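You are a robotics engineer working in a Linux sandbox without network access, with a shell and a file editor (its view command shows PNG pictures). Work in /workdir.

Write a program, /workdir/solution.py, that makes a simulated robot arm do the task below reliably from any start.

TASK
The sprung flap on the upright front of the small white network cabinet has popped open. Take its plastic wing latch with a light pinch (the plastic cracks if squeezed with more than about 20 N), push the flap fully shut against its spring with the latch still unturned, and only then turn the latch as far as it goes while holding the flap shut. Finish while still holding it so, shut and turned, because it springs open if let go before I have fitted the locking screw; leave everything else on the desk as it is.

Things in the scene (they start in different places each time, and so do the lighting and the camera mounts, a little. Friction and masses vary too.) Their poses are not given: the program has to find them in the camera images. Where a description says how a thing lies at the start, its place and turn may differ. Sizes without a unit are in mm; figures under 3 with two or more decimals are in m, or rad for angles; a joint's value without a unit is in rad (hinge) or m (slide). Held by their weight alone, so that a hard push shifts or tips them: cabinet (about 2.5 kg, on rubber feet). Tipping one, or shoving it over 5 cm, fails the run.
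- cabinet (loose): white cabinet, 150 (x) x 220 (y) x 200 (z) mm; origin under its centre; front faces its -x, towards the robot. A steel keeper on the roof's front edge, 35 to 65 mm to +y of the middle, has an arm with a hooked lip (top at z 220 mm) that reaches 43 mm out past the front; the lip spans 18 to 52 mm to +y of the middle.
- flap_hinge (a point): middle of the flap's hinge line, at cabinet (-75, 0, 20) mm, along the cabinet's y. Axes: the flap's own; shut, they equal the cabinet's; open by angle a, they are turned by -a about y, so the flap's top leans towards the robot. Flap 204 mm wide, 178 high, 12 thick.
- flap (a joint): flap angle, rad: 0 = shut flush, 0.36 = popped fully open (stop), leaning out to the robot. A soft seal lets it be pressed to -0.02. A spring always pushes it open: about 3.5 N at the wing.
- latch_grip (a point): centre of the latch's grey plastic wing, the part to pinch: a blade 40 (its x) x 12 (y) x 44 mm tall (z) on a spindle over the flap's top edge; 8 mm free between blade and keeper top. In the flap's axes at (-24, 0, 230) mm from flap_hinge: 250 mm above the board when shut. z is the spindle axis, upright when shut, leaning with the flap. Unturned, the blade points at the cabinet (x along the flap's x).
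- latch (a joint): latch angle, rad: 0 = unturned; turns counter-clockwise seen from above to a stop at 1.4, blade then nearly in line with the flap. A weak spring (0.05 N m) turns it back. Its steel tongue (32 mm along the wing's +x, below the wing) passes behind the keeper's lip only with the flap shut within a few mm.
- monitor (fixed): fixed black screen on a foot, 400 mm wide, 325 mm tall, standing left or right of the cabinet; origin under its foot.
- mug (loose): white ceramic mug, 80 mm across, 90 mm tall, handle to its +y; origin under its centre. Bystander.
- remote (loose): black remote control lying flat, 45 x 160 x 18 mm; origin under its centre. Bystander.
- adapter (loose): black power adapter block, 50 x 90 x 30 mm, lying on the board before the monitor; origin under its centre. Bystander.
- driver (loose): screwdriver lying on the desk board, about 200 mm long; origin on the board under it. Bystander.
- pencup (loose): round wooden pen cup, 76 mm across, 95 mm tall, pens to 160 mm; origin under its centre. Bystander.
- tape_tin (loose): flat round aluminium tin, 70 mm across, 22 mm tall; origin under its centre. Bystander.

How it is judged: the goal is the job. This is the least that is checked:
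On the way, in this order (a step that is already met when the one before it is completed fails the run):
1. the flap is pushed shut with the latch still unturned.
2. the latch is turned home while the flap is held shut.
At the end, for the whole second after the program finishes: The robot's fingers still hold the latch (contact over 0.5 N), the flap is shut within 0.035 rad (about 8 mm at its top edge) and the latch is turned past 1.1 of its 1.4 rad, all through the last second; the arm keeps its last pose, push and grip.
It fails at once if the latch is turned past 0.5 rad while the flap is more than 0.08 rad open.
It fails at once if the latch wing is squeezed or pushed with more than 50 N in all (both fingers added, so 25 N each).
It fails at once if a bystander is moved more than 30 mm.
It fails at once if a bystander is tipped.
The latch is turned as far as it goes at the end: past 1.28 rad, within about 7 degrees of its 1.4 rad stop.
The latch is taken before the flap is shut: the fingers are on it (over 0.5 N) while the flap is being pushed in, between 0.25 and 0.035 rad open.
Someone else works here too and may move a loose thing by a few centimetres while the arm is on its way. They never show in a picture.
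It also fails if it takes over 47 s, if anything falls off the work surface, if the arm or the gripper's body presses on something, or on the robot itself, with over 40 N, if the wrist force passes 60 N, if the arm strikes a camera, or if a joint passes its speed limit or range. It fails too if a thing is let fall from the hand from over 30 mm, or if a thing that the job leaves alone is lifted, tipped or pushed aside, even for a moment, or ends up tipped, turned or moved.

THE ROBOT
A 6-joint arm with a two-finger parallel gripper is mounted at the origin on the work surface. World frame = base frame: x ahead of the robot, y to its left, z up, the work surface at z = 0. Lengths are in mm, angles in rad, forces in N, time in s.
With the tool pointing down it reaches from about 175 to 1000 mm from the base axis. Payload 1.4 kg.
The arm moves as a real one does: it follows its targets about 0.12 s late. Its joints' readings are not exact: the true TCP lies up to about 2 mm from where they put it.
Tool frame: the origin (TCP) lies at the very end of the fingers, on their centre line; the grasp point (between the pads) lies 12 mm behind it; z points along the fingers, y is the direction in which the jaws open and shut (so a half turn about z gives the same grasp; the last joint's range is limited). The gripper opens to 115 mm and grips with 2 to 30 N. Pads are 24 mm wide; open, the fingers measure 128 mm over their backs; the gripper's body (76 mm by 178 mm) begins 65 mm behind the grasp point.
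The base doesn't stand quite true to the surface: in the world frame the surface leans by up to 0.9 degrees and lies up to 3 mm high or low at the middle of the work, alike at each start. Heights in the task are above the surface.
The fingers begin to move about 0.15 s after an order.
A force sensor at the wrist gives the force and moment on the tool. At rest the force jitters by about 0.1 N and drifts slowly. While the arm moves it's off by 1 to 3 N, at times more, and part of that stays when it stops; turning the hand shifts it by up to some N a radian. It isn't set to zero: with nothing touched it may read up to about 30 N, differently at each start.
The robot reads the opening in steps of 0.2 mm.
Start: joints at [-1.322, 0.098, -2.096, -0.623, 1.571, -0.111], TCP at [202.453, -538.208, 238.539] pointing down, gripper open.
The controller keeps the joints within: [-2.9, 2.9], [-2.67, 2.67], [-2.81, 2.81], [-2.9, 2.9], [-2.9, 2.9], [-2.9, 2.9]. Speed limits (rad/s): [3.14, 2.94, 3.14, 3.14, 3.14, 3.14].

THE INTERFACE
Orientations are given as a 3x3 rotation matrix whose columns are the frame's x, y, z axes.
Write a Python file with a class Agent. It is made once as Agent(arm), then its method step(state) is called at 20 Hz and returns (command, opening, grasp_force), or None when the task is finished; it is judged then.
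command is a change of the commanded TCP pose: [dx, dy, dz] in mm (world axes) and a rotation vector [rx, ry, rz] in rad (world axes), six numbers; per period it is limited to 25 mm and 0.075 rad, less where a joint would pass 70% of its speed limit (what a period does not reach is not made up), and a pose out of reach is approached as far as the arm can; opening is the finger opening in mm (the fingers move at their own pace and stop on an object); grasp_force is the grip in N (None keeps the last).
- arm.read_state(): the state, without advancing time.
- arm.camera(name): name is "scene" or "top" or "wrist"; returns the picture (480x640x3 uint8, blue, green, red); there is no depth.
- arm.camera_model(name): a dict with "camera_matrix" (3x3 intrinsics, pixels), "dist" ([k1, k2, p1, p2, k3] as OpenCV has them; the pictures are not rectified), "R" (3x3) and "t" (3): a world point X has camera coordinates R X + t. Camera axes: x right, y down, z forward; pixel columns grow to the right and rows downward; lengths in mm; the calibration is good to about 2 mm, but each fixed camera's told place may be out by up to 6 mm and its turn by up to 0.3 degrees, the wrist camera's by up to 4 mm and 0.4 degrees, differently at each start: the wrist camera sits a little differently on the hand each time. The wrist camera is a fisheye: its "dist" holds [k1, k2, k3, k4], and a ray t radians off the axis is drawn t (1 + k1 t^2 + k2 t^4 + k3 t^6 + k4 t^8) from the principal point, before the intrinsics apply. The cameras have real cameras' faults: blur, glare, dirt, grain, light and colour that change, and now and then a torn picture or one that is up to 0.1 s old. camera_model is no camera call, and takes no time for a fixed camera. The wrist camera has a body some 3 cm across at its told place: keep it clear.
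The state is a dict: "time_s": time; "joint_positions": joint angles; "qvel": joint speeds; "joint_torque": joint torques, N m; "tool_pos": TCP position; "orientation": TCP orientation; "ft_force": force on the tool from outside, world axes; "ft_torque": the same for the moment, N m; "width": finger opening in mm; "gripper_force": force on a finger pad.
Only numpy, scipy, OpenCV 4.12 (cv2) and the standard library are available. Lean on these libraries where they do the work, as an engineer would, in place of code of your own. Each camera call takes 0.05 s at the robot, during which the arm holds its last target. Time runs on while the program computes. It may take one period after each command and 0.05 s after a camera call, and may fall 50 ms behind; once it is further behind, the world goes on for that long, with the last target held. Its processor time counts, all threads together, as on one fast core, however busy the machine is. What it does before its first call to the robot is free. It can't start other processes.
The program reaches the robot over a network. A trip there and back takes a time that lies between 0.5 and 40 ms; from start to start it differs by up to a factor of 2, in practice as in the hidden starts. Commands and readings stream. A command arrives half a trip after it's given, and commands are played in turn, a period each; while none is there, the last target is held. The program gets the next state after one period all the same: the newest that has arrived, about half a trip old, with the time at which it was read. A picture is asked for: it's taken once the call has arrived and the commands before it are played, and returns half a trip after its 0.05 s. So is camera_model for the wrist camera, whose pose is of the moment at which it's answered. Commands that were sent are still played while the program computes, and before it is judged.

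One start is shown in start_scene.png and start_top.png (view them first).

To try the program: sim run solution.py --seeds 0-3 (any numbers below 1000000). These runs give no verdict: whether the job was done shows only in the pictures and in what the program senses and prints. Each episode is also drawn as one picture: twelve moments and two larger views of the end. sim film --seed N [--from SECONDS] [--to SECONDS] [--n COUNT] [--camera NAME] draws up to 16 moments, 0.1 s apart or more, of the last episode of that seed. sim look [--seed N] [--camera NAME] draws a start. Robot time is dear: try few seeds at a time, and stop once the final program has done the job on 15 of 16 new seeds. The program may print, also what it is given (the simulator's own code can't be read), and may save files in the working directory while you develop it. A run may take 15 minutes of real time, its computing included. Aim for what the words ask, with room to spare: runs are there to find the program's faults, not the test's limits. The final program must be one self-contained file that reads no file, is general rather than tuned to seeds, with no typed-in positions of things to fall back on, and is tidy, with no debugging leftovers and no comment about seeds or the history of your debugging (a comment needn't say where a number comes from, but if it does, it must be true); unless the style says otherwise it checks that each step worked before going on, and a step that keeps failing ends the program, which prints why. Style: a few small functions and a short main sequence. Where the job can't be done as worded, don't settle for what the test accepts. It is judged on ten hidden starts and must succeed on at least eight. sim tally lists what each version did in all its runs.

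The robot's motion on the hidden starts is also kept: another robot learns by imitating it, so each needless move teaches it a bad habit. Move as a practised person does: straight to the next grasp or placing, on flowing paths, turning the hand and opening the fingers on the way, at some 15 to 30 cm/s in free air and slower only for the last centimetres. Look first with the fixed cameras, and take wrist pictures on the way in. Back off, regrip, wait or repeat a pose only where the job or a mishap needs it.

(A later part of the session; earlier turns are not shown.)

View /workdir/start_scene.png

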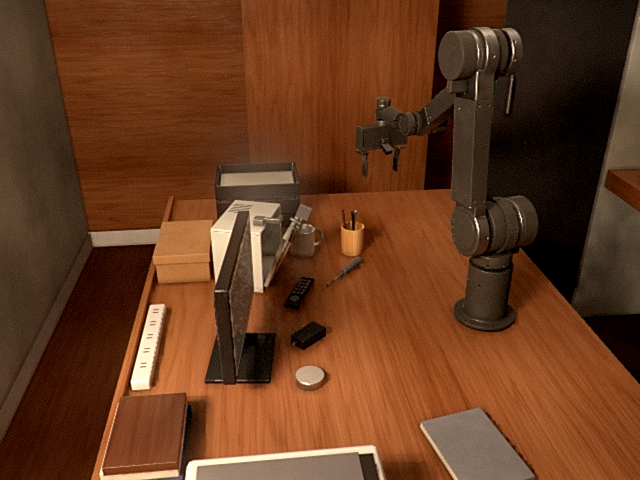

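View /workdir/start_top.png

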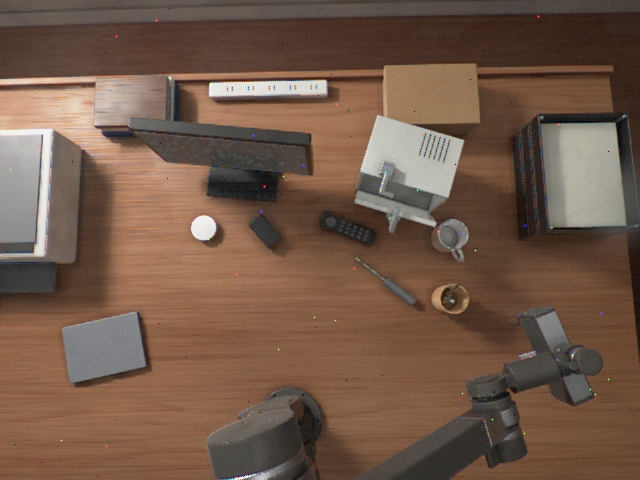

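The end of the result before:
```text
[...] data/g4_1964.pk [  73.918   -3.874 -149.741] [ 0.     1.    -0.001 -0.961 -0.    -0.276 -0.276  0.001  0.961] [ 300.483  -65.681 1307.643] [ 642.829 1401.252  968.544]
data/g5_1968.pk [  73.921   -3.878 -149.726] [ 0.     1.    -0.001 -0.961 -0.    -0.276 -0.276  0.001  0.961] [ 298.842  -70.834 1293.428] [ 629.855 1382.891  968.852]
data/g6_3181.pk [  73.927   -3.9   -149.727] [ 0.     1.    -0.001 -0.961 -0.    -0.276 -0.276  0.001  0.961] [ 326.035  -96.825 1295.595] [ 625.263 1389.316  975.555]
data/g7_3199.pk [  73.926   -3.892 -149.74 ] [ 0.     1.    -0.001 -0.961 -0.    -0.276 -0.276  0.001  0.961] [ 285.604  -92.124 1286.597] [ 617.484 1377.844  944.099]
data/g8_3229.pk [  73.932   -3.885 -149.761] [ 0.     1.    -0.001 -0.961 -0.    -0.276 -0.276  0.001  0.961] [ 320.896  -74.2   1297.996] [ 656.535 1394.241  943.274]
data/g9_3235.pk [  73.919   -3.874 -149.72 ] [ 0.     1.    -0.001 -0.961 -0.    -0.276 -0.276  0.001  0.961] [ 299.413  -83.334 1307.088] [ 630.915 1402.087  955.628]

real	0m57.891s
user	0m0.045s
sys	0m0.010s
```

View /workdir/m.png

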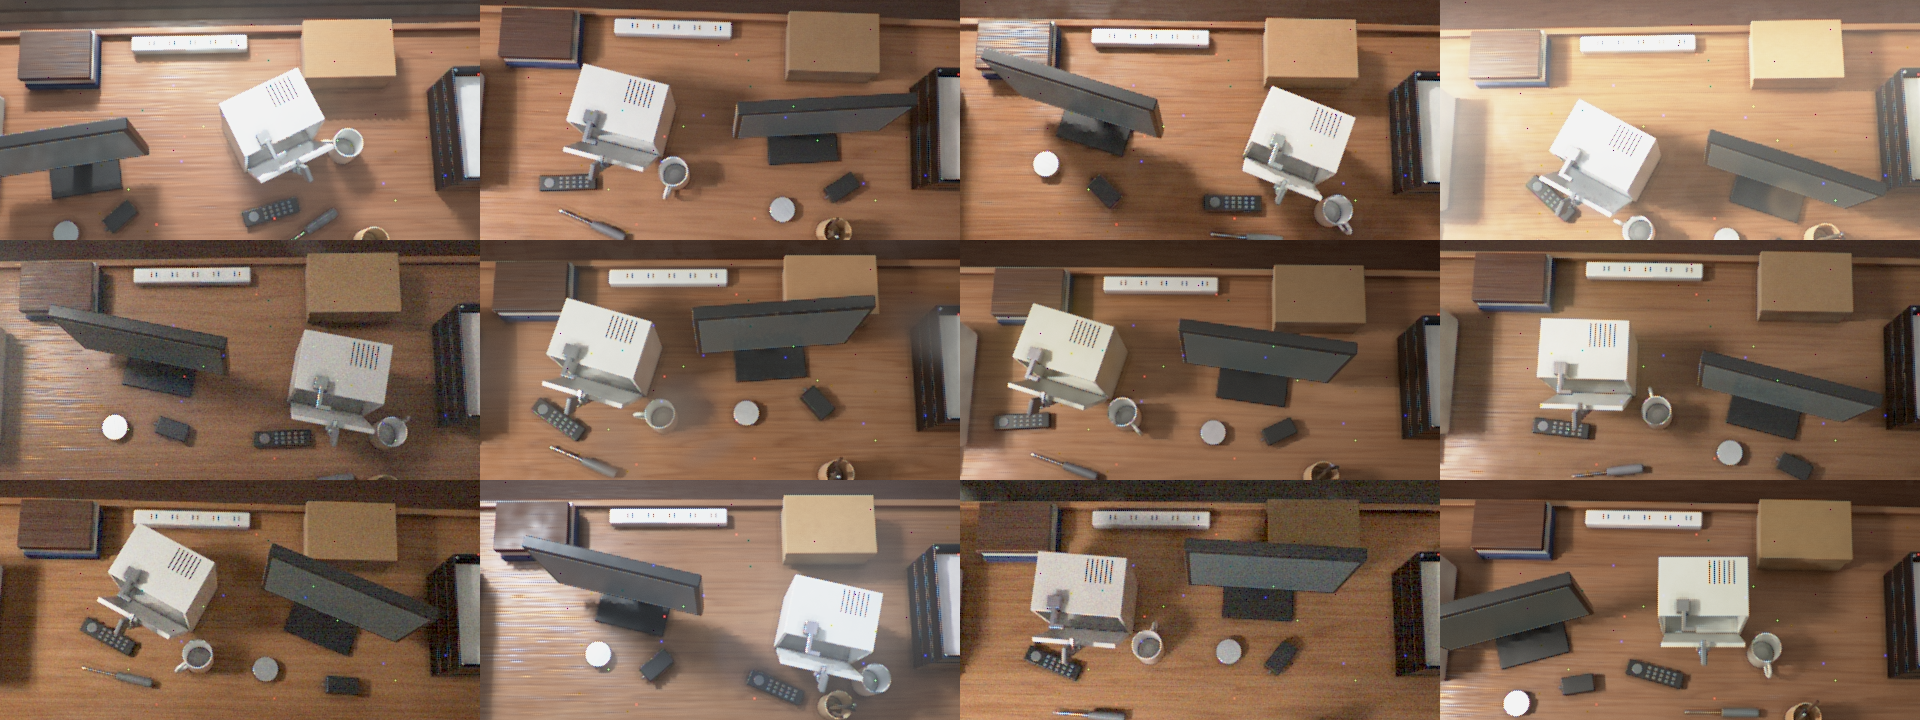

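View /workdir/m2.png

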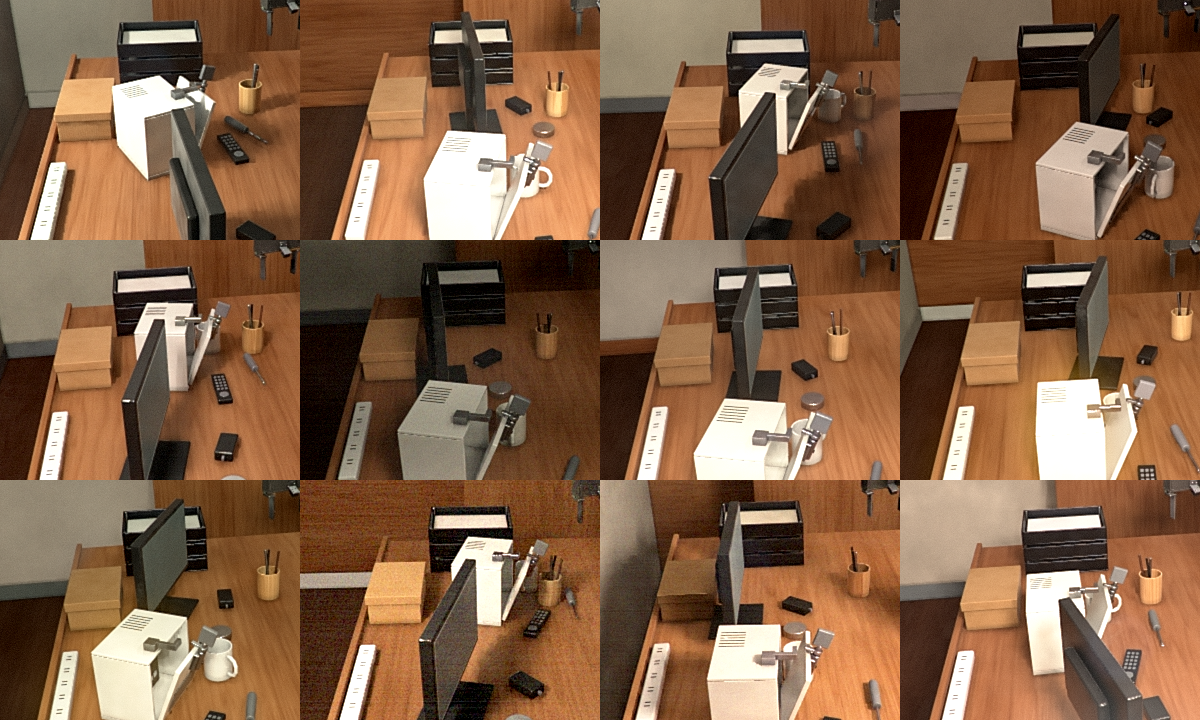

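```bash
cd /workdir; cat > v0.py <<'E'
import numpy as np, cv2
def project(m,P,fish=False):
    X=P@m['R'].T+m['t']
    if fish:
        r=np.hypot(X[:,0],X[:,1])+1e-9;t=np.arctan2(r,X[:,2]);k=m['dist']
        u=X[:,:2]*(t*(1+t**2*(k[0]+t**2*(k[1]+t**2*(k[2]+t**2*k[3]))))/r)[:,None]
        K=m['camera_matrix'];return u*[K[0,0],K[1,1]]+K[:2,2]
    return cv2.projectPoints(X,np.zeros(3),np.zeros(3),m['camera_matrix'],m['dist'])[0][:,0]
def rect(img,m,xs,ys,z,fish=False):
    Y,X=np.meshgrid(ys,xs);P=np.c_[X.ravel(),Y.ravel(),np.full(X.size,z)]
    uv=project(m,P,fish).reshape(*X.shape,2).astype('f4')
    return cv2.remap(img,uv,None,cv2.INTER_LINEAR)
def find(img,m):
    s=4.;xs=np.arange(300,950,s);ys=np.arange(-550,550,s)
    g=cv2.medianBlur(img.min(2),3).astype('f4')
    r=rect(g,m,xs,ys,200.)
    best=(-1,)
    a=np.arange(-40,41)*s;Y,X=np.meshgrid(a,a)
    for yaw in np.arange(-0.8,0.8,0.04):
        c,sn=np.cos(yaw),np.sin(yaw);u=c*X+sn*Y;v=-sn*X+c*Y
        d=np.maximum(abs(u)-75,abs(v)-110)
        T=(np.clip(-d/3,-1,1)*(abs(d)<14)).astype('f4')
        T-=(abs(d)<14)*T.sum()/(abs(d)<14).sum()
        S=cv2.matchTemplate(r,T.astype('f4'),cv2.TM_CCORR)
        i,j=np.unravel_index(S.argmax(),S.shape)
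        if S[i,j]>best[0]:best=(S[i,j],xs[i+40],ys[j+40],yaw)
    return np.array(best[1:])
if __name__=='__main__':
    import pickle,glob
    out=[];w=[]
    for f in sorted(glob.glob('data/g*')):
        d=pickle.load(open(f,'rb'));m=d['top_m'];p=find(d['top'][0],m);print(f,p,np.arctan2(p[1],p[0]))
        c,s=np.cos(p[2]),np.sin(p[2]);R=np.array([[c,-s,0],[s,c,0],[0,0,1]])
        m2=dict(m,R=m['R']@R,t=m['t']+m['R']@[p[0],p[1],0])
        o=rect(d['top'][0],m2,np.arange(120,-240,-1.),np.arange(160,-160,-1.),200.)
        cv2.rectangle(o,(50,45),(270,195),(0,0,255));out.append(o);w.append(d['wrist'][0][270:420,90:570])
    cv2.imwrite('m.png',np.vstack([np.hstack(out[i:i+5]) for i in (0,5,9)]))
    cv2.imwrite('m2.png',np.vstack([np.hstack(w[i:i+3]) for i in (0,3,6,9)]))
E
python3 v0.py
```

View /workdir/m.png

View /workdir/m2.png

```text
data/g0_1336.pk [ 6.44e+02 -1.62e+02  4.40e-01] -0.246439582467363
data/g10_3579.pk [ 6.40e+02  1.58e+02 -2.40e-01] 0.24203533093477134
data/g11_4488.pk [ 6.04e+02 -3.42e+02 -3.60e-01] -0.5152147549436424
data/g12_4485.pk [ 5.64e+02  1.14e+02 -4.80e-01] 0.19944054677423476
data/g13_4492.pk [ 6.08e+02 -3.34e+02 -2.00e-01] -0.5023379690862995
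data/g1_1335.pk [ 6.80e+02  1.94e+02 -2.80e-01] 0.27791115863615673
data/g2_1965.pk [ 6.72e+02  2.66e+02 -2.80e-01] 0.376909270324821
data/g3_1963.pk [6.32000000e+02 1.70000000e+02 6.66133815e-16] 0.262767742693784
data/g4_1964.pk [ 7.12e+02  1.06e+02 -4.80e-01] 0.14779089598442588
data/g5_1968.pk [ 5.8e+02 -3.7e+02 -2.4e-01] -0.5678440442634399
data/g6_3181.pk [ 6.64e+02  1.98e+02 -8.00e-02] 0.28979796271216257
data/g7_3199.pk [ 6.56e+02 -1.22e+02  4.00e-02] -0.18387492583552806
data/g8_3229.pk [6.56e+02 2.54e+02 1.60e-01] 0.3694191862399583
data/g9_3235.pk [ 6.84e+02 -1.98e+02 -4.00e-02] -0.28177186727335213
```

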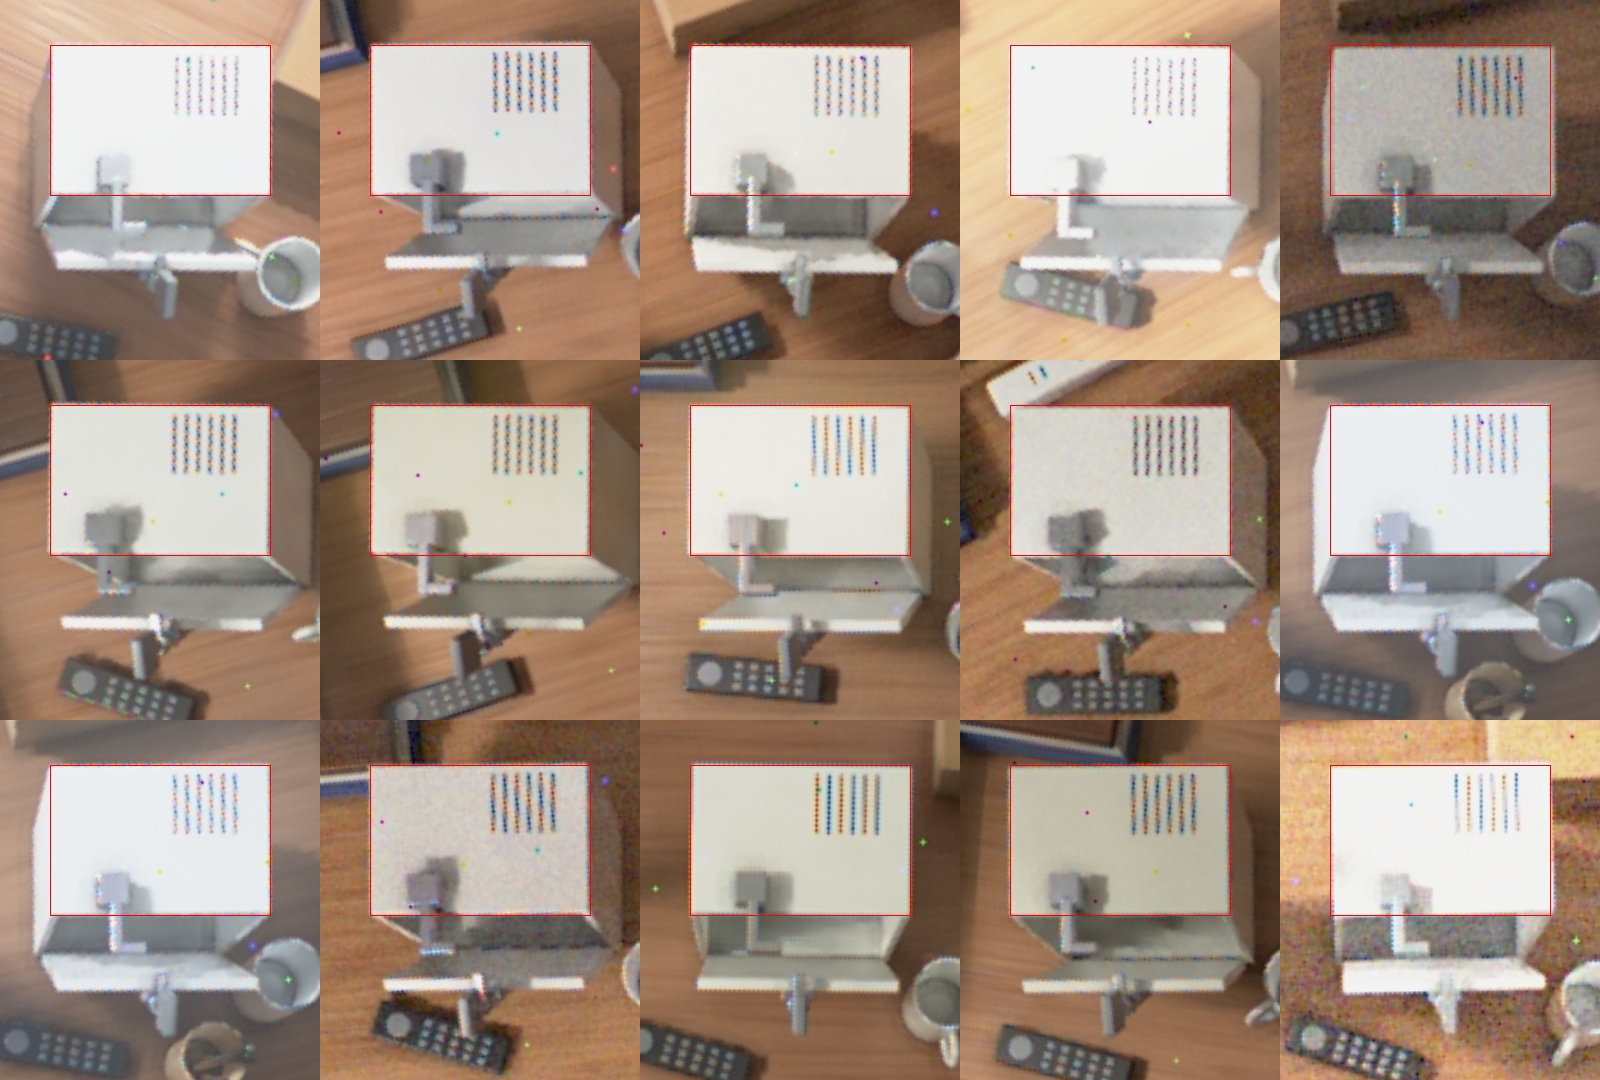

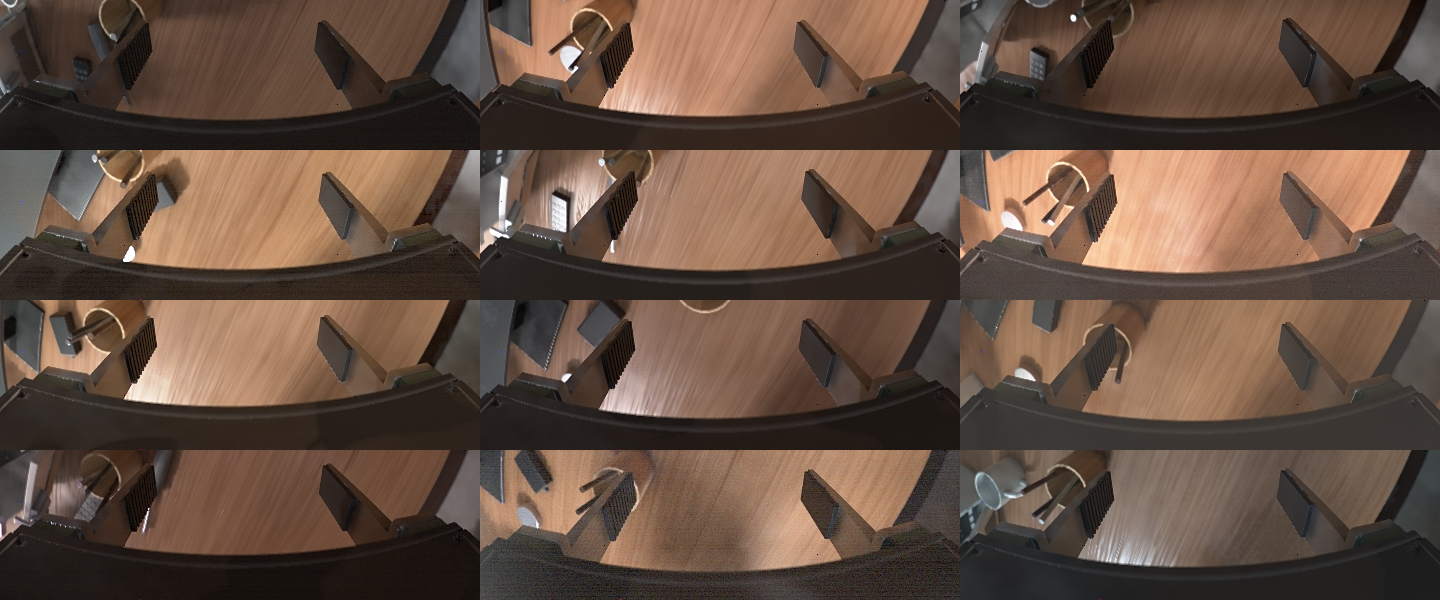

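```bash
cd /workdir; { sed '/^if __name__/,$d' v0.py; cat <<'E'
import pickle,os
from scipy.spatial.transform import Rotation as Rot
class Agent:
    def __init__(s,arm): s.arm=arm;s.g=s.run();s.log=[];s.pics=[];s.open=115
    def step(s,st):
        s.st=st
        c=next(s.g,None)
        if c is None:
            pickle.dump(dict(log=s.log,pics=s.pics,p=s.cab,top=s.top),open('/workdir/data/h%d_%d.pk'%(s.cab[0],s.cab[1]),'wb'));print(s.cab);return None
        s.log.append((st,s.p.copy(),s.R.copy()))
        return c,s.open,10
    def move(s,p,R,T,lift=0,shots=()):
        p0,R0=s.p,s.R;rv=Rot.from_matrix(R@R0.T).as_rotvec();n=int(T*20)
        for i in range(1,n+1):
            u=i/n;u=u*u*(3-2*u)
            q=p0+(p-p0)*u+[0,0,lift*4*u*(1-u)];Q=Rot.from_rotvec(rv*u).as_matrix()@R0
            c=np.r_[q-s.p,Rot.from_matrix(Q@s.R.T).as_rotvec()];s.p,s.R=q,Q
            yield c
            if i in shots: s.shot()
    def shot(s):
        a=s.arm.read_state();im=s.arm.camera('wrist');b=s.arm.read_state();m=s.arm.camera_model('wrist');c=s.arm.read_state()
        s.pics.append((im,m,a,b,c))
    def wait(s,n):
        for i in range(n): yield np.zeros(6)
    def run(s):
        s.p=s.st['tool_pos'].copy();s.R=s.st['orientation'].copy()
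        s.shot()
        s.top=(s.arm.camera('top'),s.arm.camera_model('top'))
        s.cab=c=find(*s.top)
        Rc=Rot.from_euler('z',c[2]).as_matrix();Rf=Rc@Rot.from_euler('y',-.36).as_matrix()
        g=np.r_[c[:2],0]+Rc@[-75,0,20]+Rf@[-24,0,230];Rt=Rf@np.diag([1,-1,-1.])
        yield from s.move(g+Rf[:,2]*130,Rt,3.5,40,(45,55,62))
        yield from s.wait(8);s.shot()
        for h in (80,45):
            yield from s.move(g+Rf[:,2]*h,Rt,.8)
            yield from s.wait(8);s.shot()
        s.open=50
        yield from s.wait(20);s.shot()
E
} > ex1.py; sim run ex1.py --seeds 0-3; ls data pics
```

```text
seed 0: ran (9.22 s, 0.15 s of it while the program computed)
  peaks (forces smoothed over 0.04 s; joint_speed as a share of its limit): {'wrist_N': 1.61, 'joint_speed': 0.35}
  printed:
    [ 6.80e+02  1.94e+02 -2.80e-01]
seed 1: ran (9.26 s, 0.18 s of it while the program computed)
  peaks (forces smoothed over 0.04 s; joint_speed as a share of its limit): {'wrist_N': 0.64, 'joint_speed': 0.15}
  printed:
    [ 6.44e+02 -1.62e+02  4.40e-01]
seed 2: ran (9.22 s, 0.14 s of it while the program computed)
  peaks (forces smoothed over 0.04 s; joint_speed as a share of its limit): {'wrist_N': 1.57, 'joint_speed': 0.31}
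  printed:
    [ 7.12e+02  1.06e+02 -4.80e-01]
seed 3: ran (9.27 s, 0.21 s of it while the program computed)
  peaks (forces smoothed over 0.04 s; joint_speed as a share of its limit): {'wrist_N': 1.41, 'joint_speed': 0.31}
  printed:
    [6.32000000e+02 1.70000000e+02 6.66133815e-16]
seed 0 drawn, picture: /workdir/pics/film_18_0.png
seed 1 drawn, picture: /workdir/pics/film_18_1.png
seed 2 drawn, picture: /workdir/pics/film_18_2.png
seed 3 drawn, picture: /workdir/pics/film_18_3.png
4 run
data:
g0_1336.pk
g10_3579.pk
g11_4488.pk
g12_4485.pk
g13_4492.pk
g1_1335.pk
g2_1965.pk
g3_1963.pk
g4_1964.pk
g5_1968.pk
g6_3181.pk
g7_3199.pk
g8_3229.pk
g9_3235.pk
h632_170.pk
h644_-162.pk
h680_194.pk
h712_106.pk

pics:
film_18_0.png
film_18_1.png
film_18_2.png
film_18_3.png
look_1.png
look_2.png
look_3.png
look_4.png
look_5.png
look_6.png
look_7.png
```

```bash
cd /workdir; python3 -c "
import pickle,glob,numpy as np,cv2
np.set_printoptions(precision=2,suppress=True,linewidth=200)
rows=[]
for f in sorted(glob.glob('data/h*')):
    d=pickle.load(open(f,'rb'));rows.append([p[0] for p in d['pics']])
    print([(round(p[2]['time_s'],3),round(p[3]['time_s'],3),round(p[4]['time_s'],3)) for p in d['pics']])
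for st,p,R in d['log'][::2]: print(round(st['time_s'],3),p,st['tool_pos']-p,st['ft_force'],st['ft_torque'],st['width'])
cv2.imwrite('m.png',np.vstack([np.hstack([r[i] for i in (2,4,7)]) for r in rows]))
cv2.imwrite('m2.png',cv2.resize(rows[3][5],None,fx=2.5,fy=2.5,interpolation=cv2.INTER_CUBIC))
"
```

View /workdir/m.png

View /workdir/m2.png

View /workdir/pics/film_18_0.png

```text
[(0.0, 0.05, 0.05), (2.558, 2.617, 2.617), (3.117, 3.167, 3.167), (3.517, 3.567, 3.567), (4.367, 4.417, 4.425), (5.625, 5.675, 5.675), (6.875, 6.925, 6.925), (7.925, 7.975, 7.975)]
[(0.0, 0.05, 0.05), (2.533, 2.592, 2.592), (3.092, 3.142, 3.142), (3.492, 3.542, 3.542), (4.342, 4.4, 4.4), (5.6, 5.65, 5.65), (6.85, 6.9, 6.9), (7.9, 7.95, 7.958)]
[(0.0, 0.1, 0.1), (2.5, 2.558, 2.558), (3.058, 3.108, 3.108), (3.458, 3.508, 3.508), (4.308, 4.367, 4.367), (5.567, 5.617, 5.617), (6.817, 6.867, 6.867), (7.867, 7.917, 7.925)]
[(0.0, 0.05, 0.05), (2.417, 2.475, 2.475), (2.975, 3.025, 3.025), (3.375, 3.425, 3.425), (4.225, 4.283, 4.283), (5.483, 5.533, 5.533), (6.733, 6.783, 6.783), (7.783, 7.842, 7.842)]
0.0 [ 202.46 -537.    237.85] [-0.19 -0.45 -0.16] [ -0.72  -6.93 -26.97] [ 0.16 -0.4   0.1 ] 115.17300000000002
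0.267 [ 203.93 -533.45  239.13] [-1.7  -4.01 -1.37] [ -0.62  -7.08 -27.04] [ 0.16 -0.42  0.1 ] 115.17300000000002
0.367 [ 206.8  -526.56  241.6 ] [ -4.15 -10.07  -3.  ] [ -1.3   -7.47 -27.29] [ 0.14 -0.4   0.11] 114.982
0.467 [ 210.97 -516.53  245.14] [ -6.3  -15.63  -4.83] [ -0.2   -7.25 -27.8 ] [ 0.15 -0.39  0.1 ] 114.982
0.567 [ 216.36 -503.58  249.63] [ -8.2  -20.28  -6.36] [ -0.55  -6.64 -27.09] [ 0.15 -0.4   0.1 ] 114.982
0.667 [ 222.88 -487.91  254.94] [ -9.92 -24.53  -7.49] [ -0.59  -6.24 -27.21] [ 0.17 -0.4   0.1 ] 114.982
0.767 [ 230.44 -469.72  260.92] [-11.54 -28.7   -8.36] [ -0.62  -8.19 -27.63] [ 0.17 -0.4   0.1 ] 114.982
0.867 [ 238.97 -449.24  267.43] [-13.14 -32.58  -9.27] [ -0.08  -7.95 -26.88] [ 0.18 -0.4   0.11] 114.982
0.967 [ 248.36 -426.67  274.32] [-14.66 -36.13  -9.99] [ -1.33  -7.17 -25.26] [ 0.18 -0.38  0.1 ] 114.982
1.067 [ 258.53 -402.22  281.46] [-16.04 -39.33 -10.49] [ -0.73  -8.05 -26.21] [ 0.2  -0.38  0.1 ] 114.982
1.167 [ 269.4  -376.09  288.71] [-17.31 -42.2  -10.73] [ -1.31  -7.78 -26.74] [ 0.22 -0.39  0.08] 114.982
1.267 [ 280.88 -348.5   295.94] [-18.4  -44.73 -10.73] [ -2.4   -8.09 -26.87] [ 0.24 -0.37  0.09] 114.982
1.367 [ 292.88 -319.66  303.03] [-19.39 -46.93 -10.53] [ -1.33  -7.89 -28.79] [ 0.24 -0.36  0.1 ] 114.982
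1.467 [ 305.31 -289.77  309.87] [-20.22 -48.8  -10.11] [ -0.15  -6.75 -28.47] [ 0.25 -0.35  0.1 ] 114.982
1.567 [ 318.1  -259.04  316.38] [-20.81 -50.28  -9.49] [ -1.48  -6.23 -27.  ] [ 0.25 -0.35  0.1 ] 114.982
1.667 [ 331.14 -227.69  322.46] [-21.38 -51.5   -8.71] [ -1.78  -6.51 -27.78] [ 0.28 -0.33  0.1 ] 114.982
1.767 [ 344.36 -195.92  328.04] [-21.8  -52.41  -7.76] [ -0.    -8.1  -27.65] [ 0.29 -0.33  0.09] 114.982
1.867 [ 357.67 -163.94  333.08] [-22.06 -52.93  -6.72] [ -0.45  -7.55 -26.92] [ 0.3  -0.31  0.09] 114.982
1.967 [ 370.97 -131.96  337.53] [-22.2  -53.13  -5.63] [ -0.61  -6.06 -26.76] [ 0.32 -0.3   0.09] 114.982
2.067 [ 384.19 -100.19  341.36] [-22.41 -52.81  -4.81] [  0.24  -7.55 -28.12] [ 0.35 -0.28  0.07] 114.982
2.167 [397.23 -68.84 344.59] [-22.61 -52.13  -4.46] [ -1.25  -6.12 -26.87] [ 0.35 -0.28  0.09] 114.982
2.267 [410.02 -38.11 347.2 ] [-22.62 -51.16  -3.25] [  0.42  -7.22 -27.27] [ 0.37 -0.28  0.08] 114.982
2.367 [422.45  -8.22 349.22] [-22.16 -50.    -1.87] [ -1.54  -6.03 -26.49] [ 0.38 -0.25  0.08] 114.982
2.525 [434.45  20.62 350.68] [-15.71 -34.3   -0.5 ] [ -0.41  -5.84 -26.19] [ 0.49 -0.27  0.12] 114.982
2.625 [445.93  48.21 351.63] [-20.07 -44.47  -0.86] [ -1.18  -8.11 -26.89] [ 0.33 -0.21  0.07] 114.982
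2.725 [456.8   74.34 352.13] [-20.26 -44.92   0.65] [  0.11  -5.67 -28.19] [ 0.39 -0.21  0.07] 114.982
2.825 [466.98  98.79 352.25] [-18.9  -42.14   1.46] [ -2.49  -6.97 -28.32] [ 0.42 -0.18  0.08] 114.982
2.925 [476.37 121.36 352.05] [-17.6  -38.97   1.63] [ -1.34  -5.41 -27.23] [ 0.42 -0.21  0.07] 114.982
3.075 [484.89 141.84 351.61] [-12.25 -26.01   1.4 ] [ -0.45  -5.6  -27.03] [ 0.52 -0.21  0.11] 114.982
3.175 [492.45 160.03 351.03] [-14.16 -30.66   1.54] [ -0.74  -7.88 -26.83] [ 0.42 -0.17  0.06] 114.982
3.275 [498.97 175.7  350.37] [-13.36 -28.54   2.72] [ -0.83  -6.71 -27.89] [ 0.43 -0.17  0.07] 114.982
3.375 [504.36 188.65 349.72] [-11.15 -24.     2.85] [ -1.23  -7.02 -25.77] [ 0.45 -0.18  0.07] 114.982
3.525 [508.53 198.68 349.15] [ -7.4  -16.21   1.6 ] [ -0.24  -6.72 -26.69] [ 0.44 -0.14  0.06] 114.982
3.625 [511.4  205.57 348.73] [ -6.51 -14.44   1.93] [ -1.09  -7.8  -26.95] [ 0.44 -0.14  0.06] 114.982
3.725 [512.88 209.11 348.5 ] [-3.63 -9.05  2.07] [ -1.21  -7.02 -26.3 ] [ 0.46 -0.14  0.08] 114.982
3.825 [513.06 209.57 348.47] [-0.94 -3.46  1.15] [ -0.72  -6.32 -26.59] [ 0.47 -0.13  0.07] 114.982
3.925 [513.06 209.57 348.47] [-0.02 -1.13  0.38] [ -0.55  -6.36 -26.58] [ 0.47 -0.13  0.06] 114.982
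4.025 [513.06 209.57 348.47] [ 0.03 -0.97  0.42] [ -0.83  -6.92 -26.95] [ 0.46 -0.13  0.08] 114.982
4.125 [513.06 209.57 348.47] [ 0.05 -0.98  0.46] [ -0.73  -7.   -26.72] [ 0.45 -0.13  0.06] 114.982
4.225 [513.24 209.48 347.94] [-0.12 -0.89  0.99] [ -0.52  -6.78 -26.81] [ 0.45 -0.13  0.06] 114.982
4.383 [514.51 208.82 344.15] [-1.29 -0.19  4.94] [ -0.64  -6.87 -26.67] [ 0.46 -0.13  0.07] 114.982
4.483 [516.69 207.68 337.61] [-2.56  1.25 12.  ] [ -1.17  -6.44 -26.09] [ 0.45 -0.13  0.08] 114.982
4.583 [519.42 206.26 329.44] [-3.54  2.23 16.37] [ -0.99  -6.51 -26.22] [ 0.44 -0.14  0.06] 114.982
4.683 [522.33 204.74 320.71] [-4.42  2.21 16.15] [ -1.09  -7.05 -25.82] [ 0.45 -0.12  0.06] 114.982
4.783 [525.06 203.32 312.53] [-4.55  1.81 14.19] [ -0.54  -6.47 -26.92] [ 0.45 -0.13  0.05] 114.982
4.883 [527.25 202.18 305.99] [-3.84  1.25 11.52] [ -0.12  -7.16 -26.41] [ 0.44 -0.13  0.06] 114.982
4.983 [528.51 201.53 302.2 ] [-2.5   0.48  7.59] [ -0.89  -7.06 -28.33] [ 0.45 -0.13  0.06] 114.982
5.083 [528.69 201.43 301.67] [-0.87 -0.43  2.52] [ -0.49  -6.79 -27.77] [ 0.44 -0.11  0.06] 114.982
5.183 [528.69 201.43 301.67] [-0.06 -0.87  0.06] [ -0.66  -6.91 -27.34] [ 0.45 -0.13  0.06] 114.982
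5.283 [528.69 201.43 301.67] [ 0.18 -0.82  0.24] [ -0.96  -6.83 -26.52] [ 0.46 -0.12  0.06] 114.982
5.383 [528.69 201.43 301.67] [ 0.2  -0.81  0.46] [ -0.97  -6.7  -26.94] [ 0.45 -0.13  0.06] 114.982
5.483 [528.81 201.37 301.31] [ 0.08 -0.76  1.1 ] [ -1.01  -6.3  -26.78] [ 0.45 -0.12  0.05] 114.982
5.633 [529.7  200.91 298.65] [-0.78 -0.28  3.92] [ -1.1   -6.67 -26.72] [ 0.46 -0.11  0.07] 114.982
5.733 [531.22 200.11 294.08] [-1.68  0.61  8.85] [ -0.69  -6.89 -26.37] [ 0.46 -0.14  0.07] 114.982
5.833 [533.14 199.12 288.35] [-2.37  1.11 11.82] [ -0.7   -6.4  -26.32] [ 0.45 -0.12  0.07] 114.982
5.933 [535.18 198.06 282.24] [-2.96  1.12 11.72] [ -1.24  -7.66 -27.27] [ 0.46 -0.14  0.07] 114.982
6.033 [537.09 197.06 276.51] [-3.09  0.91 10.25] [ -1.4   -6.13 -26.08] [ 0.45 -0.13  0.05] 114.982
6.133 [538.61 196.27 271.94] [-2.63  0.59  8.31] [ -0.84  -6.86 -26.94] [ 0.46 -0.13  0.05] 114.982
6.233 [539.5  195.8  269.28] [-1.72  0.07  5.51] [ -0.65  -6.86 -26.95] [ 0.45 -0.13  0.06] 114.982
6.333 [539.62 195.74 268.92] [-0.58 -0.54  1.98] [ -0.54  -6.64 -27.19] [ 0.45 -0.12  0.06] 114.982
6.433 [539.62 195.74 268.92] [-0.02 -0.86  0.26] [ -0.63  -6.78 -26.96] [ 0.46 -0.14  0.07] 114.982
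6.533 [539.62 195.74 268.92] [ 0.17 -0.82  0.4 ] [ -0.59  -6.82 -26.87] [ 0.46 -0.13  0.07] 114.982
6.633 [539.62 195.74 268.92] [ 0.18 -0.82  0.44] [ -0.99  -6.68 -26.95] [ 0.45 -0.14  0.07] 114.982
6.733 [539.62 195.74 268.92] [ 0.17 -0.81  0.45] [ -0.91  -6.76 -26.84] [ 0.45 -0.13  0.06] 114.982
6.883 [539.62 195.74 268.92] [ 0.17 -0.81  0.69] [ -0.69  -6.74 -26.8 ] [ 0.44 -0.13  0.07] 114.982
6.983 [539.62 195.74 268.92] [ 0.19 -0.82  0.79] [ -0.8   -6.68 -26.76] [ 0.45 -0.14  0.07] 111.54400000000001
7.083 [539.62 195.74 268.92] [ 0.17 -0.81  0.81] [ -1.    -6.49 -26.67] [ 0.45 -0.12  0.06] 97.792
7.183 [539.62 195.74 268.92] [ 0.19 -0.81  0.83] [ -1.02  -6.68 -26.67] [ 0.46 -0.14  0.06] 82.13000000000001
7.283 [539.62 195.74 268.92] [ 0.2  -0.8   0.85] [ -1.08  -6.73 -26.87] [ 0.45 -0.13  0.06] 66.277
7.383 [539.62 195.74 268.92] [ 0.18 -0.8   0.83] [ -0.69  -6.74 -26.83] [ 0.45 -0.13  0.07] 52.907000000000004
7.483 [539.62 195.74 268.92] [ 0.19 -0.79  0.85] [ -0.87  -6.59 -26.88] [ 0.46 -0.14  0.06] 50.42400000000001
7.583 [539.62 195.74 268.92] [ 0.2  -0.79  0.86] [ -0.74  -6.52 -26.81] [ 0.45 -0.12  0.05] 50.042
7.683 [539.62 195.74 268.92] [ 0.19 -0.8   0.85] [ -0.89  -6.94 -26.79] [ 0.45 -0.13  0.06] 50.042
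```

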